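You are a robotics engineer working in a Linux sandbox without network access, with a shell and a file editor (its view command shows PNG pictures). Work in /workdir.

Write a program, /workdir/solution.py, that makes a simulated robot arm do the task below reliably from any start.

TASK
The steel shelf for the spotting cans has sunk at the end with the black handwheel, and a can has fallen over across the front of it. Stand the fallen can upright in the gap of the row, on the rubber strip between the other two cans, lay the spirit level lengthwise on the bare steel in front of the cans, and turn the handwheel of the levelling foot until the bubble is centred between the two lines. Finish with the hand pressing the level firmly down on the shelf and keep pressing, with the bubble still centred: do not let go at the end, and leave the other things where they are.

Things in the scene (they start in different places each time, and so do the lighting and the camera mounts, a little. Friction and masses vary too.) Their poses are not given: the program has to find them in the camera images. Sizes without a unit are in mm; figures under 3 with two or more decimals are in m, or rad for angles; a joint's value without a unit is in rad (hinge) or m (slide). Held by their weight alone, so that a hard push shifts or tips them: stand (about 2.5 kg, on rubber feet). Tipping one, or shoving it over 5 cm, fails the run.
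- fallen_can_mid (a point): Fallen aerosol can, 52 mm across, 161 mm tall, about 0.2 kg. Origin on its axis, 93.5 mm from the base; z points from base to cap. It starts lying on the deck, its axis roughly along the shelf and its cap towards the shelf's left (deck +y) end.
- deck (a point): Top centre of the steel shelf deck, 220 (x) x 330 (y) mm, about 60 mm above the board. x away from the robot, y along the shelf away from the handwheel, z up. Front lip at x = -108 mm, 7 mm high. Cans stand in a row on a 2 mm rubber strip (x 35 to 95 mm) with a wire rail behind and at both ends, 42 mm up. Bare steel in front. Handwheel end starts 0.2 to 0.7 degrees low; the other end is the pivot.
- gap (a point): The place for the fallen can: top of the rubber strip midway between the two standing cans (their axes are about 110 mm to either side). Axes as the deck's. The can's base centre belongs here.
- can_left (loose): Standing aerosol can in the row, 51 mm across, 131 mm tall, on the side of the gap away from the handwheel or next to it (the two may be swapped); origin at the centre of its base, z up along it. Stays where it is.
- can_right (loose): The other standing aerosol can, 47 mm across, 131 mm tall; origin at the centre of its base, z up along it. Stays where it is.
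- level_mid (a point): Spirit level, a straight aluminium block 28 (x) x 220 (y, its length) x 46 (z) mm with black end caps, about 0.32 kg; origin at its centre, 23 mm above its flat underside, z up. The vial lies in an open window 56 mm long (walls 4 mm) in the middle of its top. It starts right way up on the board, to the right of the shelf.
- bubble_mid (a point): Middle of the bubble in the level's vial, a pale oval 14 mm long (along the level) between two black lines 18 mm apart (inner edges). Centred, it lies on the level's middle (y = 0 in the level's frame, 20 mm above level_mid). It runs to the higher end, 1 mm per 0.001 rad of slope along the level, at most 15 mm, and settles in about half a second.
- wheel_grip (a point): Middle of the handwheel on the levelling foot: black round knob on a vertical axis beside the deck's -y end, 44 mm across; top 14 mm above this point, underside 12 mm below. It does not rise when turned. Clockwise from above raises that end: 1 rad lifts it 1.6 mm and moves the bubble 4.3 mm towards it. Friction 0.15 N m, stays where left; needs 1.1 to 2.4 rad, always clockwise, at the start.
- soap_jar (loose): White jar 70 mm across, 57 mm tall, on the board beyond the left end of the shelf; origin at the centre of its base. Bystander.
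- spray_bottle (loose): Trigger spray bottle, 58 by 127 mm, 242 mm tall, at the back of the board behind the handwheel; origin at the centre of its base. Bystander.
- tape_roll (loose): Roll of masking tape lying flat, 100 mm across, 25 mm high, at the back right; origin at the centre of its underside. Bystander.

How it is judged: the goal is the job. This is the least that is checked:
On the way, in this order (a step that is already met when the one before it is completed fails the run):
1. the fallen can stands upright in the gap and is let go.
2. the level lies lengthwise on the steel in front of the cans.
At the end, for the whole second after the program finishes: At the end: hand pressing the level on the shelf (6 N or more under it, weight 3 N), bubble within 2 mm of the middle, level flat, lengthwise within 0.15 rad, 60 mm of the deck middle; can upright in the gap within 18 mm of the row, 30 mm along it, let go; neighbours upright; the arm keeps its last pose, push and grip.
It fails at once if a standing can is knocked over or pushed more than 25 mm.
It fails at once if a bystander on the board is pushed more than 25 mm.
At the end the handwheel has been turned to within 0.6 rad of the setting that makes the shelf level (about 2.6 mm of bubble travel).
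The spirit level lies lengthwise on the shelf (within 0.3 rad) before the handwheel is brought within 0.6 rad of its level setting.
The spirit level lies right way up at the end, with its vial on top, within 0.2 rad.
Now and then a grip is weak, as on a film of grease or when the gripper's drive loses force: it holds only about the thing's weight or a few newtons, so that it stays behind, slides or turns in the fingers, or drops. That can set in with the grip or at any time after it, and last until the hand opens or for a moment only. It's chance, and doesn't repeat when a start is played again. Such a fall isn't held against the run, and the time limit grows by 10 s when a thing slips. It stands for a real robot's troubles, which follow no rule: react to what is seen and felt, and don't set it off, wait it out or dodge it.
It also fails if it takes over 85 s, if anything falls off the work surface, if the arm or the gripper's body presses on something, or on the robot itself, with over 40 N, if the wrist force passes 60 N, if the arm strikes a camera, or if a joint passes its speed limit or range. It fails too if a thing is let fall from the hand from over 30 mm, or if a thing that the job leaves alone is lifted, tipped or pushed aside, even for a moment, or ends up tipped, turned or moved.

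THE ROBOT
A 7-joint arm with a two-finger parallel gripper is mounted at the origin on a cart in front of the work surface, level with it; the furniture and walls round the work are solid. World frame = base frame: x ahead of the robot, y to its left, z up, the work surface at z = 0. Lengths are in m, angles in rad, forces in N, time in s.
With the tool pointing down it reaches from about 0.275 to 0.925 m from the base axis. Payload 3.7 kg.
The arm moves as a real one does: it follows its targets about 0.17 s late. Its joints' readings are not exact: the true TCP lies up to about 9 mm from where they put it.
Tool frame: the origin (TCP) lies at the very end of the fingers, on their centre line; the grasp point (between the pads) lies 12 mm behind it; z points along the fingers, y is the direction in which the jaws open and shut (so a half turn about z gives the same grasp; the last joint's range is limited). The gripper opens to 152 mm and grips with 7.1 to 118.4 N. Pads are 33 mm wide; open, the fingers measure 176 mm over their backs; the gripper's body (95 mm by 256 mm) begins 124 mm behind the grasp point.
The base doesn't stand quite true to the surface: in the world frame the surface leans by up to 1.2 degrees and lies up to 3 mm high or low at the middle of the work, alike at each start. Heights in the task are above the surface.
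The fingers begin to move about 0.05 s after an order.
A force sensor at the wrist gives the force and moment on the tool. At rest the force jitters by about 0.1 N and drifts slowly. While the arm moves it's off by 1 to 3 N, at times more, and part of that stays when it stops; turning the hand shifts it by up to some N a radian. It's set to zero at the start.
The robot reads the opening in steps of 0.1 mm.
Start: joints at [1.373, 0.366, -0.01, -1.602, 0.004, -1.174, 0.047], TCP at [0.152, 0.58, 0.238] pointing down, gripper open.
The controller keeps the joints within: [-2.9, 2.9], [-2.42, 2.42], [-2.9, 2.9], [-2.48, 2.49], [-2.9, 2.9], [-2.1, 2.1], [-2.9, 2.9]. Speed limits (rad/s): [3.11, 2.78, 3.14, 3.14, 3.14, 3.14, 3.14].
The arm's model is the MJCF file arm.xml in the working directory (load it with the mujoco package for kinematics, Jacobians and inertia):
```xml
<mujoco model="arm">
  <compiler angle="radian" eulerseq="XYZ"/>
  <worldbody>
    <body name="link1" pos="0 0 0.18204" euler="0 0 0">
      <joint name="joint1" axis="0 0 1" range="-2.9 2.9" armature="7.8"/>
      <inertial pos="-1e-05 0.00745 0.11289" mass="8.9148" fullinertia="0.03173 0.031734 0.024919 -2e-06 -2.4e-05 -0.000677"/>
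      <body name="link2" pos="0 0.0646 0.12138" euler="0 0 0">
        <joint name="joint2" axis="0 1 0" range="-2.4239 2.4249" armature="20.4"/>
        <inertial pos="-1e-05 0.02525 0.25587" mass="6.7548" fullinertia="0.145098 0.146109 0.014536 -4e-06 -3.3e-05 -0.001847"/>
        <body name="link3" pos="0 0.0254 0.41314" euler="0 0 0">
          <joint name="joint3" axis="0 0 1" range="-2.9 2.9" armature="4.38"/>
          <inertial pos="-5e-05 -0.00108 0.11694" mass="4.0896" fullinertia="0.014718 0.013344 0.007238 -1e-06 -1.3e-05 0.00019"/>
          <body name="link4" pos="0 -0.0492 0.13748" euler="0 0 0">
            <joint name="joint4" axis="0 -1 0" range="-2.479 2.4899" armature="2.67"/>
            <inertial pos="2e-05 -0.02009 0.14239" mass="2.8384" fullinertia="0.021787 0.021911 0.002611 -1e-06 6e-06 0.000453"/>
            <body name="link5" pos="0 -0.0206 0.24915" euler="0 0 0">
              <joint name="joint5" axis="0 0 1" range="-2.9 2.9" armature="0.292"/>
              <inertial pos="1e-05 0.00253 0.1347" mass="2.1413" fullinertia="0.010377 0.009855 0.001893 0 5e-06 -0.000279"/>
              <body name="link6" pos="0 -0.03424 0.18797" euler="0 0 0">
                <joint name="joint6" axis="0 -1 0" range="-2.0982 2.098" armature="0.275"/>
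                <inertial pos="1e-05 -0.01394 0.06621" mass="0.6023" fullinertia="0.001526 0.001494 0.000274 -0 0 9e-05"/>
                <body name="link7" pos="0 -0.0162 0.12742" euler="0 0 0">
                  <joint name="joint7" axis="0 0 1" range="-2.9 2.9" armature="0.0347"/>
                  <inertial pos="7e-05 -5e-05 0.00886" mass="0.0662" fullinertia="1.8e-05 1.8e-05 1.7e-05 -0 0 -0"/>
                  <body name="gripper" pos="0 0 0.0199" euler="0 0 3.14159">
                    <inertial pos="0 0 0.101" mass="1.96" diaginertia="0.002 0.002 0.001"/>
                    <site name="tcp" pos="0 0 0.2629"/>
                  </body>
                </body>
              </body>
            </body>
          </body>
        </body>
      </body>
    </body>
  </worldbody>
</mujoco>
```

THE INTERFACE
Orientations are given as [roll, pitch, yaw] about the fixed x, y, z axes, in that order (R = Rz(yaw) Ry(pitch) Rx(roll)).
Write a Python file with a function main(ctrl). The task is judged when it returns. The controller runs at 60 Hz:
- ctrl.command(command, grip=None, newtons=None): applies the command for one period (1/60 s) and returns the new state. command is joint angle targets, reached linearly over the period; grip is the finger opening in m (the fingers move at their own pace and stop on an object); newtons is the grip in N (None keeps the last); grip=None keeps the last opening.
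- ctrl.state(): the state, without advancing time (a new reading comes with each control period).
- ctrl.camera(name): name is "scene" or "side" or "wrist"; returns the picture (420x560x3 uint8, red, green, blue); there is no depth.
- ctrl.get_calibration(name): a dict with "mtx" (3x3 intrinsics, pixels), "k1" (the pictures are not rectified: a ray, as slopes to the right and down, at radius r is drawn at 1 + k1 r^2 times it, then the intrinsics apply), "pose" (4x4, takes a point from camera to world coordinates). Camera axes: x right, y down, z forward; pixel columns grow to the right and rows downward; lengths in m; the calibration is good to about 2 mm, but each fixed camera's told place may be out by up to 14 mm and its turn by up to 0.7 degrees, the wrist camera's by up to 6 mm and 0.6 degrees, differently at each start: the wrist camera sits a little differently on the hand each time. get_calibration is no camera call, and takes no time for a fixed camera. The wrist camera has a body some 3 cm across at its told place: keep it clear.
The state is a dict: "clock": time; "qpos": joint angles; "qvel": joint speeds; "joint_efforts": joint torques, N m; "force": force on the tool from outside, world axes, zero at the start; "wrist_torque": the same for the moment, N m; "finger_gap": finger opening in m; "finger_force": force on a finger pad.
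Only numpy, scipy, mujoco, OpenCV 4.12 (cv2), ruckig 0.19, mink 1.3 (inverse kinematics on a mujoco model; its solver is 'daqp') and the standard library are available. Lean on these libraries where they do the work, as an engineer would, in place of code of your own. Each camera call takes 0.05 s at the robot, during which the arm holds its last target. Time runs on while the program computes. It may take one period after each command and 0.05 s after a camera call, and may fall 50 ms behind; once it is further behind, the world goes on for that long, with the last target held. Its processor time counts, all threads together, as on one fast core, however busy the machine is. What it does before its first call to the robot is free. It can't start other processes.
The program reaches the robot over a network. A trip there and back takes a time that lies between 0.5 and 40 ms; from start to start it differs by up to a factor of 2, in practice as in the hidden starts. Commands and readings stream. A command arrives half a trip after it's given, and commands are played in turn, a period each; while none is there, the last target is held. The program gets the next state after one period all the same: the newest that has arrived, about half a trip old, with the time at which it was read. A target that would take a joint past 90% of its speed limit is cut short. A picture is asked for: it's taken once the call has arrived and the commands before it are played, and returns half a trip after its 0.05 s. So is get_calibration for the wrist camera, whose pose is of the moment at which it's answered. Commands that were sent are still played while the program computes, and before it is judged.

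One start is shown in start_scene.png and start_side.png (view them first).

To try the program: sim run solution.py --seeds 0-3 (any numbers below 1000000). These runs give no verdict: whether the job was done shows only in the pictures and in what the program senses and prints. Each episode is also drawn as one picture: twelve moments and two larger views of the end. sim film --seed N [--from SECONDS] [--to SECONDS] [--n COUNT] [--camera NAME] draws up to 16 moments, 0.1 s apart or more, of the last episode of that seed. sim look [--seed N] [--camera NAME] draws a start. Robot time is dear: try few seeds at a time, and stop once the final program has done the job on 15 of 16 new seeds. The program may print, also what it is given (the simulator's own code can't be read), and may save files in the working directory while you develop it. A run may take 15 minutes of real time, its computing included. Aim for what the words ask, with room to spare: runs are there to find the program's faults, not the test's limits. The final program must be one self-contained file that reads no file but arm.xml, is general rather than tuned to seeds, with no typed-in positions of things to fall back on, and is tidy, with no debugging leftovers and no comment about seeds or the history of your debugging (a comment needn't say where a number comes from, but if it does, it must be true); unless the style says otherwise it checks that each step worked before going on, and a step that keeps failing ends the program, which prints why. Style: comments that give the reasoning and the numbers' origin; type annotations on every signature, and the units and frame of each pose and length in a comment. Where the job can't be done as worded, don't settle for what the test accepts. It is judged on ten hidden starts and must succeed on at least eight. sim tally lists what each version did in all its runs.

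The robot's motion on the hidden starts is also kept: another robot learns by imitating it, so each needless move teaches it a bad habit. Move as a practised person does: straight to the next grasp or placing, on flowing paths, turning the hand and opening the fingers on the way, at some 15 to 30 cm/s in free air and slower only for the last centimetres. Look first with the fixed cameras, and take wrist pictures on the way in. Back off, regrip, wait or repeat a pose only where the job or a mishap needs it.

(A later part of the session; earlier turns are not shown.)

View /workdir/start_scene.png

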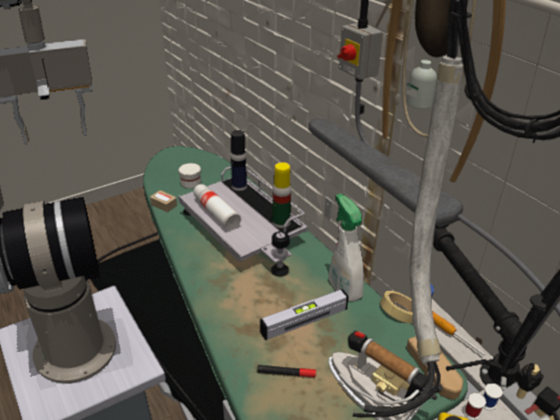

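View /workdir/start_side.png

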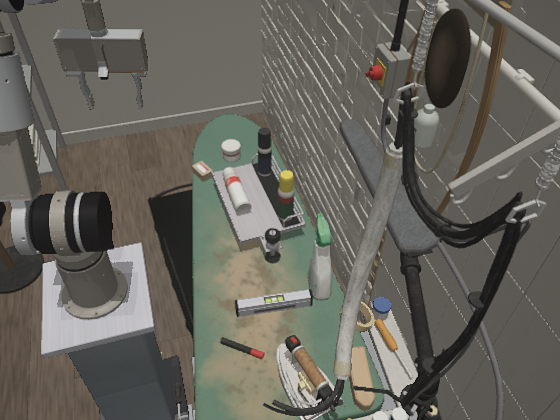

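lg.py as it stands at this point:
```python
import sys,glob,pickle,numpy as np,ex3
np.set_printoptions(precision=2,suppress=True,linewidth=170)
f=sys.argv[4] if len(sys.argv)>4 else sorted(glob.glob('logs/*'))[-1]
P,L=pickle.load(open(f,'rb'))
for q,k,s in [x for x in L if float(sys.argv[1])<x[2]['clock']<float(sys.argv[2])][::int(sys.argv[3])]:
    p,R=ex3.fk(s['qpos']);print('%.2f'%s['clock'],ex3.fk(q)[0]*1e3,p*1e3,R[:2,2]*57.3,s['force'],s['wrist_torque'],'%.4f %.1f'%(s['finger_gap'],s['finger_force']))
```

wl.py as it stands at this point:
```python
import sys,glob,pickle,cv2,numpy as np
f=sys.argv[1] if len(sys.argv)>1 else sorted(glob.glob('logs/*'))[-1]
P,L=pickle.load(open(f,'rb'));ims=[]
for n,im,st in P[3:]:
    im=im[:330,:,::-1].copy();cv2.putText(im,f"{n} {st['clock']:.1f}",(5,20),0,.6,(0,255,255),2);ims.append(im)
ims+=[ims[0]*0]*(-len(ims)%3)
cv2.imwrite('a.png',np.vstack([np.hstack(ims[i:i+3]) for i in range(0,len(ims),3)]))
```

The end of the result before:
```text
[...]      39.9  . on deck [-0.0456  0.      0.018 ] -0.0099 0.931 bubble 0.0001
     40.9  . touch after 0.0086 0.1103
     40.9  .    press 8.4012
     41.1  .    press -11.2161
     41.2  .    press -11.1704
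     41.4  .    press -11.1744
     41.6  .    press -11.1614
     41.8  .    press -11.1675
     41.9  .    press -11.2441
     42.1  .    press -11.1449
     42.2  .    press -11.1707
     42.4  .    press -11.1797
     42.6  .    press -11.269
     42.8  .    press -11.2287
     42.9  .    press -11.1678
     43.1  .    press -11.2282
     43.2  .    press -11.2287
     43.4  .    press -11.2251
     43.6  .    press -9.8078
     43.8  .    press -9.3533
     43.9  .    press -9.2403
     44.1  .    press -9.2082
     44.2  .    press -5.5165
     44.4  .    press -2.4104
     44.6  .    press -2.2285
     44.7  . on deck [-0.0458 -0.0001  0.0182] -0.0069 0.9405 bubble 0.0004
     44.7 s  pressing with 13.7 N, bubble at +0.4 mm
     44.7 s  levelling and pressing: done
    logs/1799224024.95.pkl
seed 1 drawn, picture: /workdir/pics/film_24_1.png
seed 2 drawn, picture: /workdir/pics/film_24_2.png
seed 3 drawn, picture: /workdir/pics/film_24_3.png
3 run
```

```bash
cd /workdir; python lg.py 24.2 25.9 4 logs/1799224010.18.pkl; python wl.py logs/1799224010.18.pkl; cp a.png b.png; python wl.py logs/1799224024.95.pkl
```

View /workdir/a.png

View /workdir/b.png

```text
24.21 [498.22 156.31 112.88] [498.26 157.59 115.15] [-0.27  0.89] [-0.65 -0.48  0.13] [-0.06 -0.05 -0.01] 0.0739 0.0
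24.27 [498.22 156.31 112.09] [498.22 157.55 114.32] [-0.24  0.89] [-0.66 -0.57  0.13] [-0.06 -0.04 -0.04] 0.0739 0.0
24.34 [498.22 156.31 111.29] [498.17 157.61 113.58] [-0.22  0.9 ] [-0.93 -0.6   0.25] [-0.05 -0.05 -0.01] 0.0739 0.0
24.41 [498.22 156.32 110.49] [498.06 157.68 112.82] [-0.21  0.9 ] [-1.68 -0.39  2.6 ] [-0.19  0.11 -0.03] 0.0739 1.4
24.48 [498.22 156.31 111.95] [498.39 157.61 112.15] [-0.16  0.87] [ 0.26 -0.98  0.96] [-0.14 -0.19  0.01] 0.0739 0.1
24.54 [498.22 156.31 111.81] [497.91 157.9  111.33] [-0.22  0.89] [-0.96 -0.39 -0.08] [-0.05 -0.   -0.01] 0.0739 0.0
24.61 [498.22 156.31 111.68] [497.93 157.87 111.31] [-0.21  0.89] [ 1.18 -0.29  6.3 ] [-0.21 -0.3   0.04] 0.0739 2.6
24.68 [498.22 156.31 111.55] [497.85 157.89 111.26] [-0.22  0.89] [-0.22 -0.9   0.96] [-0.1  -0.12 -0.02] 0.0739 0.0
24.74 [498.22 156.31 111.41] [497.77 157.91 111.24] [-0.23  0.89] [-1.99 -0.26  2.97] [-0.1   0.45 -0.12] 0.0739 1.6
24.81 [498.22 156.31 111.28] [497.77 157.92 111.21] [-0.23  0.89] [-2.24 -0.56 -0.6 ] [-0.05  0.12 -0.01] 0.0739 0.0
24.88 [498.22 156.32 111.15] [497.85 157.92 111.23] [-0.22  0.89] [ 0.01 -0.17  0.41] [-0.   -0.13  0.  ] 0.0739 0.0
24.94 [498.22 156.32 111.01] [497.82 157.92 111.23] [-0.23  0.89] [-0.86 -0.38  0.14] [-0.07 -0.01 -0.01] 0.0739 0.0
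25.01 [498.22 156.32 110.88] [497.82 157.91 111.22] [-0.23  0.89] [-0.64 -0.39  0.34] [-0.05 -0.03  0.  ] 0.0739 0.0
25.07 [498.22 156.32 110.75] [497.79 157.91 111.23] [-0.23  0.89] [-2.11 -0.18  2.  ] [-0.03  0.19 -0.03] 0.0739 1.0
25.14 [498.22 156.32 110.61] [497.9  157.74 111.23] [-0.22  0.89] [-0.08 -0.09  0.1 ] [-0.06 -0.1  -0.02] 0.0739 0.0
25.21 [498.22 156.32 110.48] [498.02 157.28 111.23] [-0.23  0.89] [-0.79 -0.54  0.09] [-0.09 -0.04 -0.01] 0.0739 0.0
25.27 [498.22 156.32 110.35] [498.15 156.87 111.23] [-0.22  0.89] [-0.74 -0.62 -0.07] [-0.08 -0.04 -0.01] 0.0739 0.0
25.34 [498.22 156.32 110.22] [498.27 156.56 111.22] [-0.22  0.89] [-1.32 -0.12  0.09] [0.01 0.02 0.01] 0.0739 0.0
25.41 [498.22 156.32 110.08] [498.28 155.9  111.02] [-0.19  0.86] [-0.47 -0.15  0.45] [-0.04 -0.18  0.  ] 0.0739 0.3
25.48 [498.22 156.32 109.95] [498.07 155.67 110.77] [-0.21  0.85] [-1.21 -0.56  0.11] [-0.08 -0.04 -0.02] 0.0739 0.0
25.54 [498.22 156.32 109.82] [498.07 155.85 110.4 ] [-0.22  0.87] [-2.79  0.75 12.45] [-0.2   0.54 -0.1 ] 0.0739 6.0
25.61 [498.22 156.32 109.84] [498.07 155.82 110.31] [-0.23  0.85] [-2.65  2.97 19.77] [ 0.21  0.6  -0.13] 0.0739 9.8
25.68 [498.22 156.32 109.97] [498.06 155.82 110.31] [-0.23  0.85] [-2.6   2.95 20.03] [ 0.22  0.61 -0.13] 0.0739 9.9
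25.74 [498.22 156.32 110.11] [498.06 155.82 110.31] [-0.23  0.85] [-2.98  3.02 20.18] [ 0.22  0.68 -0.13] 0.0739 9.9
25.81 [498.22 156.32 110.24] [498.05 155.81 110.31] [-0.23  0.85] [-3.25  3.05 19.99] [ 0.23  0.71 -0.14] 0.0739 9.9
25.88 [498.22 156.32 110.37] [498.05 155.82 110.31] [-0.23  0.85] [-3.3   2.88 20.1 ] [ 0.25  0.74 -0.14] 0.0739 9.9
```

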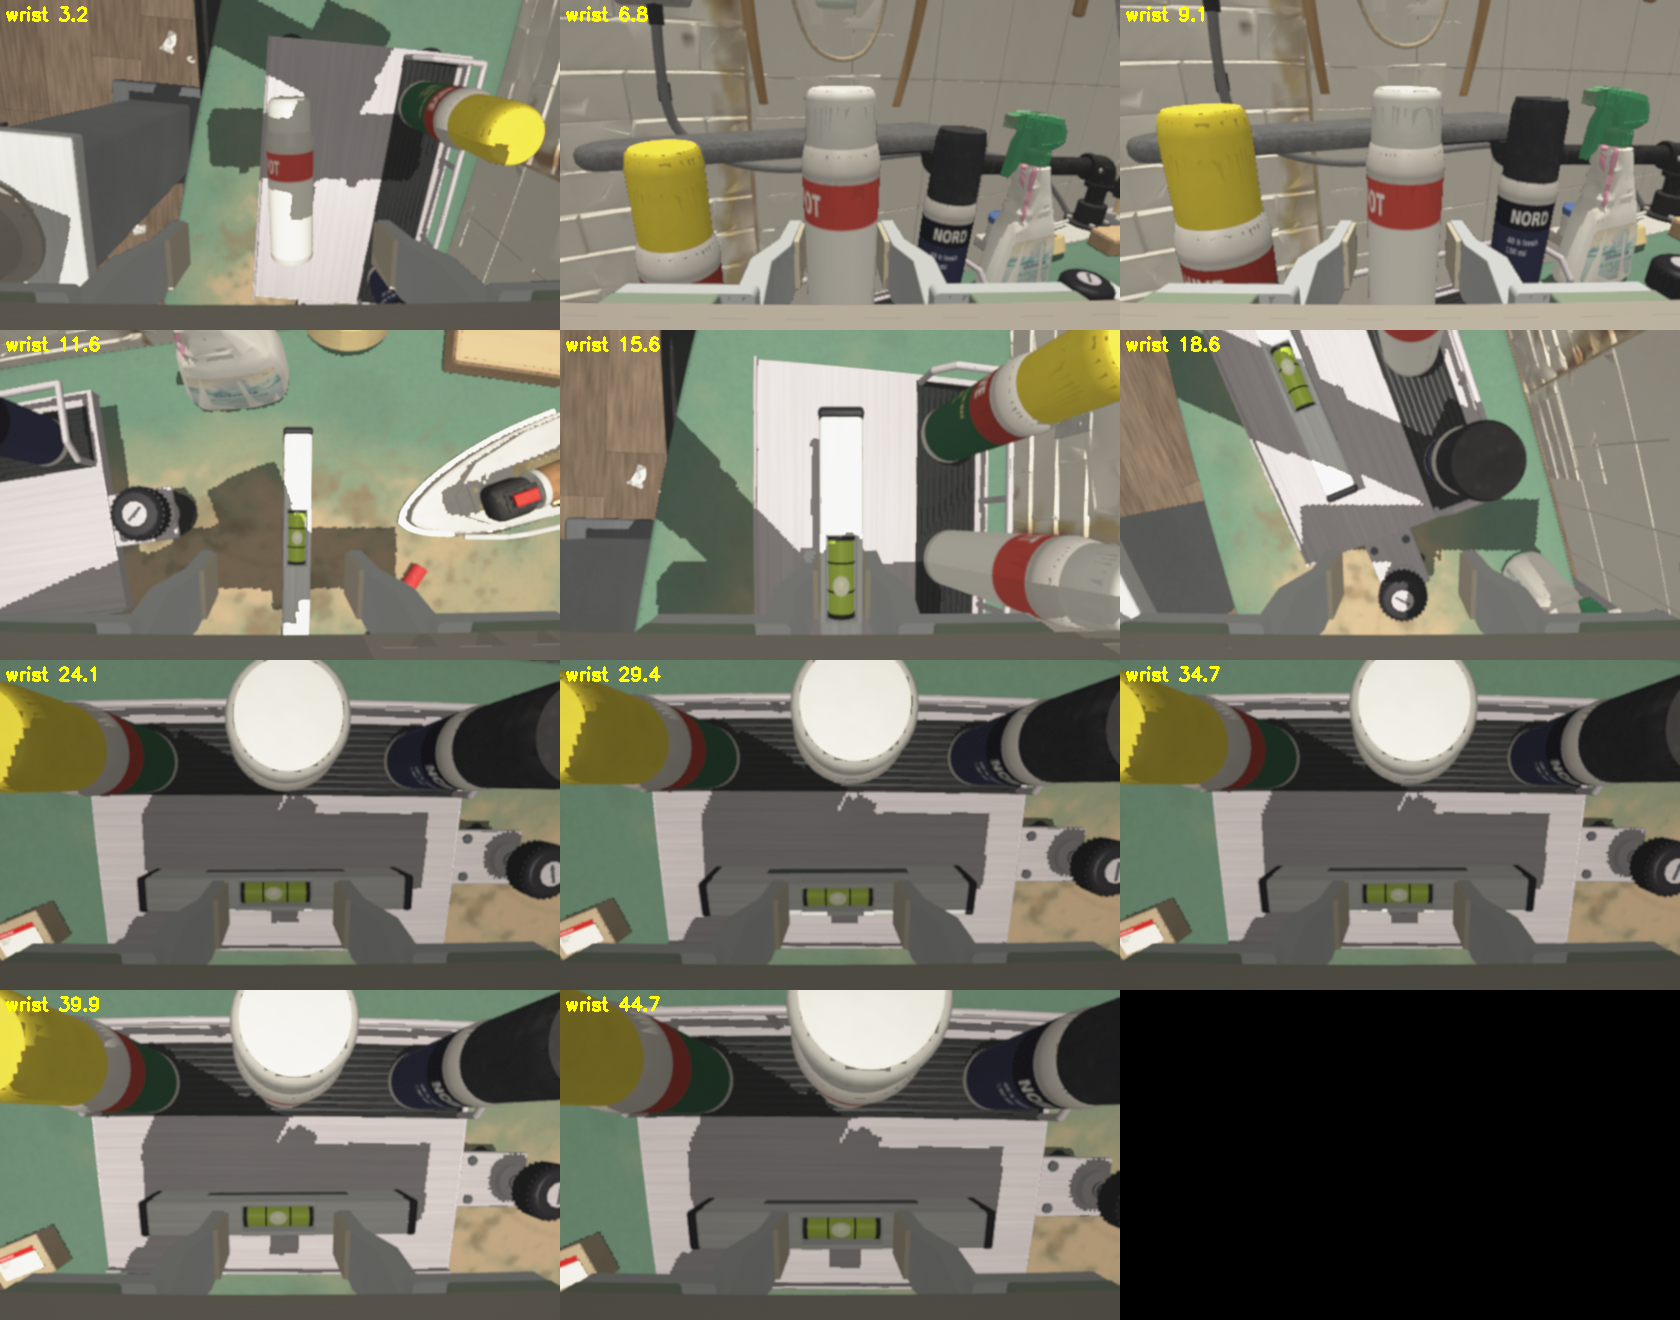

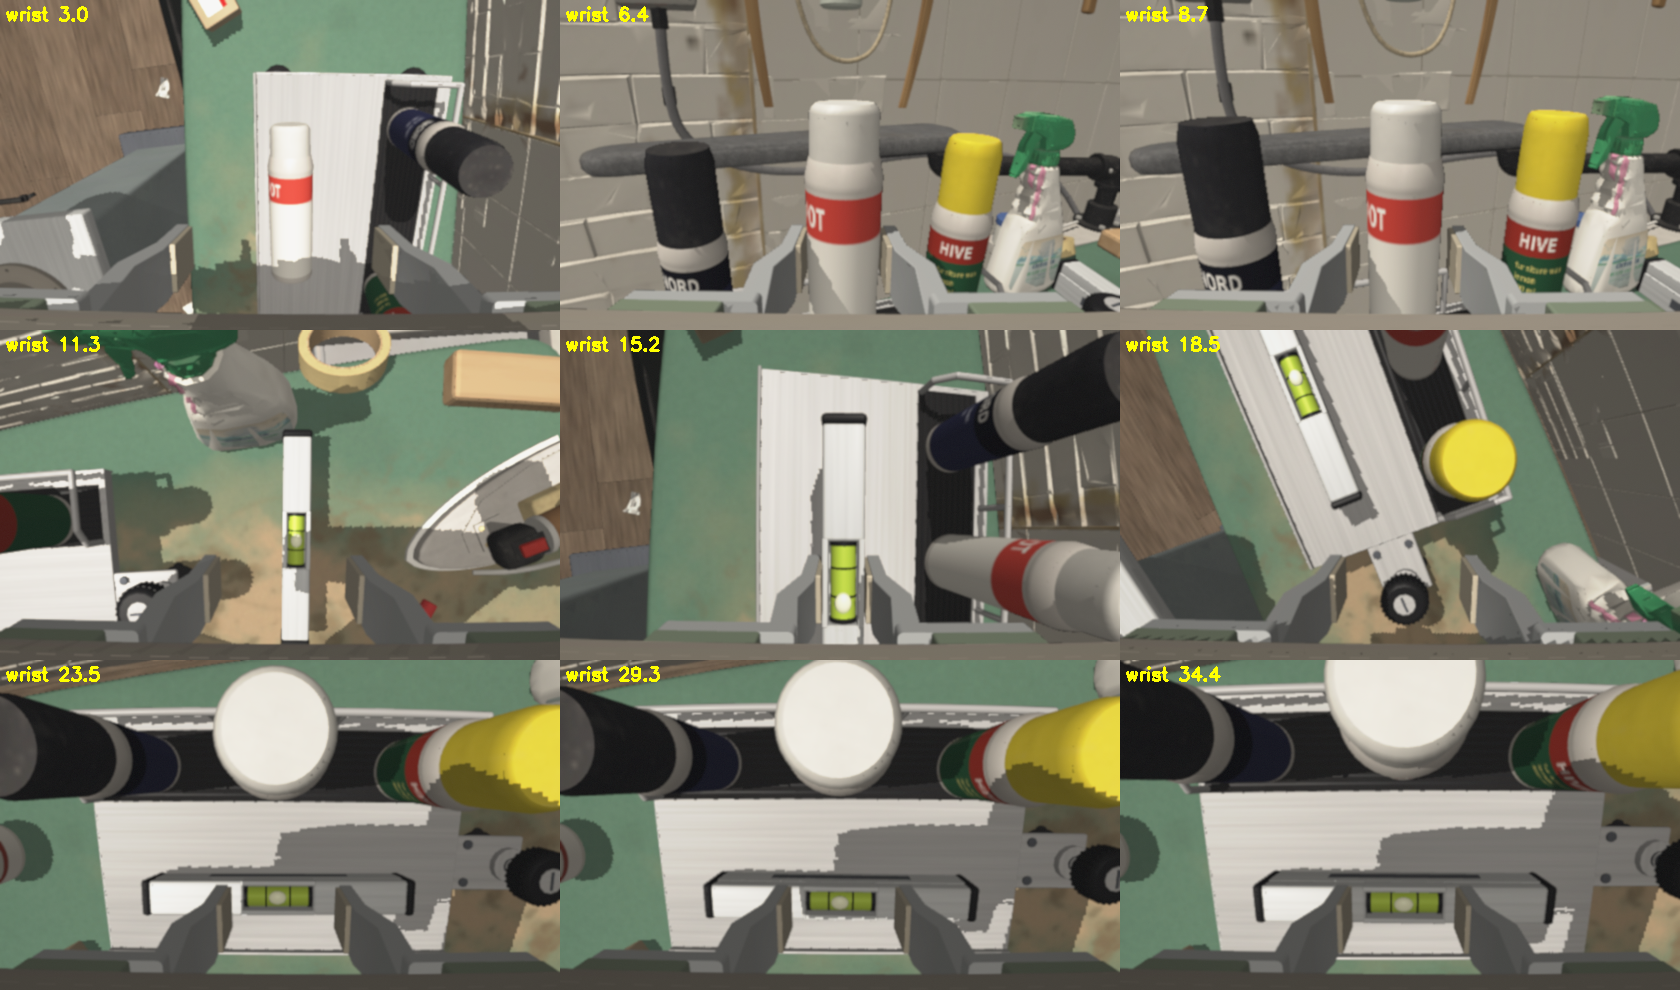

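```bash
cd /workdir; sim film --seed 2 --from 16.2 --to 17.7 --n 16 --camera wrist; cp pics/part_2_0.png c.png 2>/dev/null; sim film --seed 2 --from 23.3 --to 24.8 --n 16 --camera wrist; ls -t pics | head -3
```

```text
picture: /workdir/pics/part_1_2.png
picture: /workdir/pics/part_2_2.png
part_2_2.png
part_1_2.png
film_24_3.png
```

View /workdir/pics/part_1_2.png

View /workdir/pics/part_2_2.png

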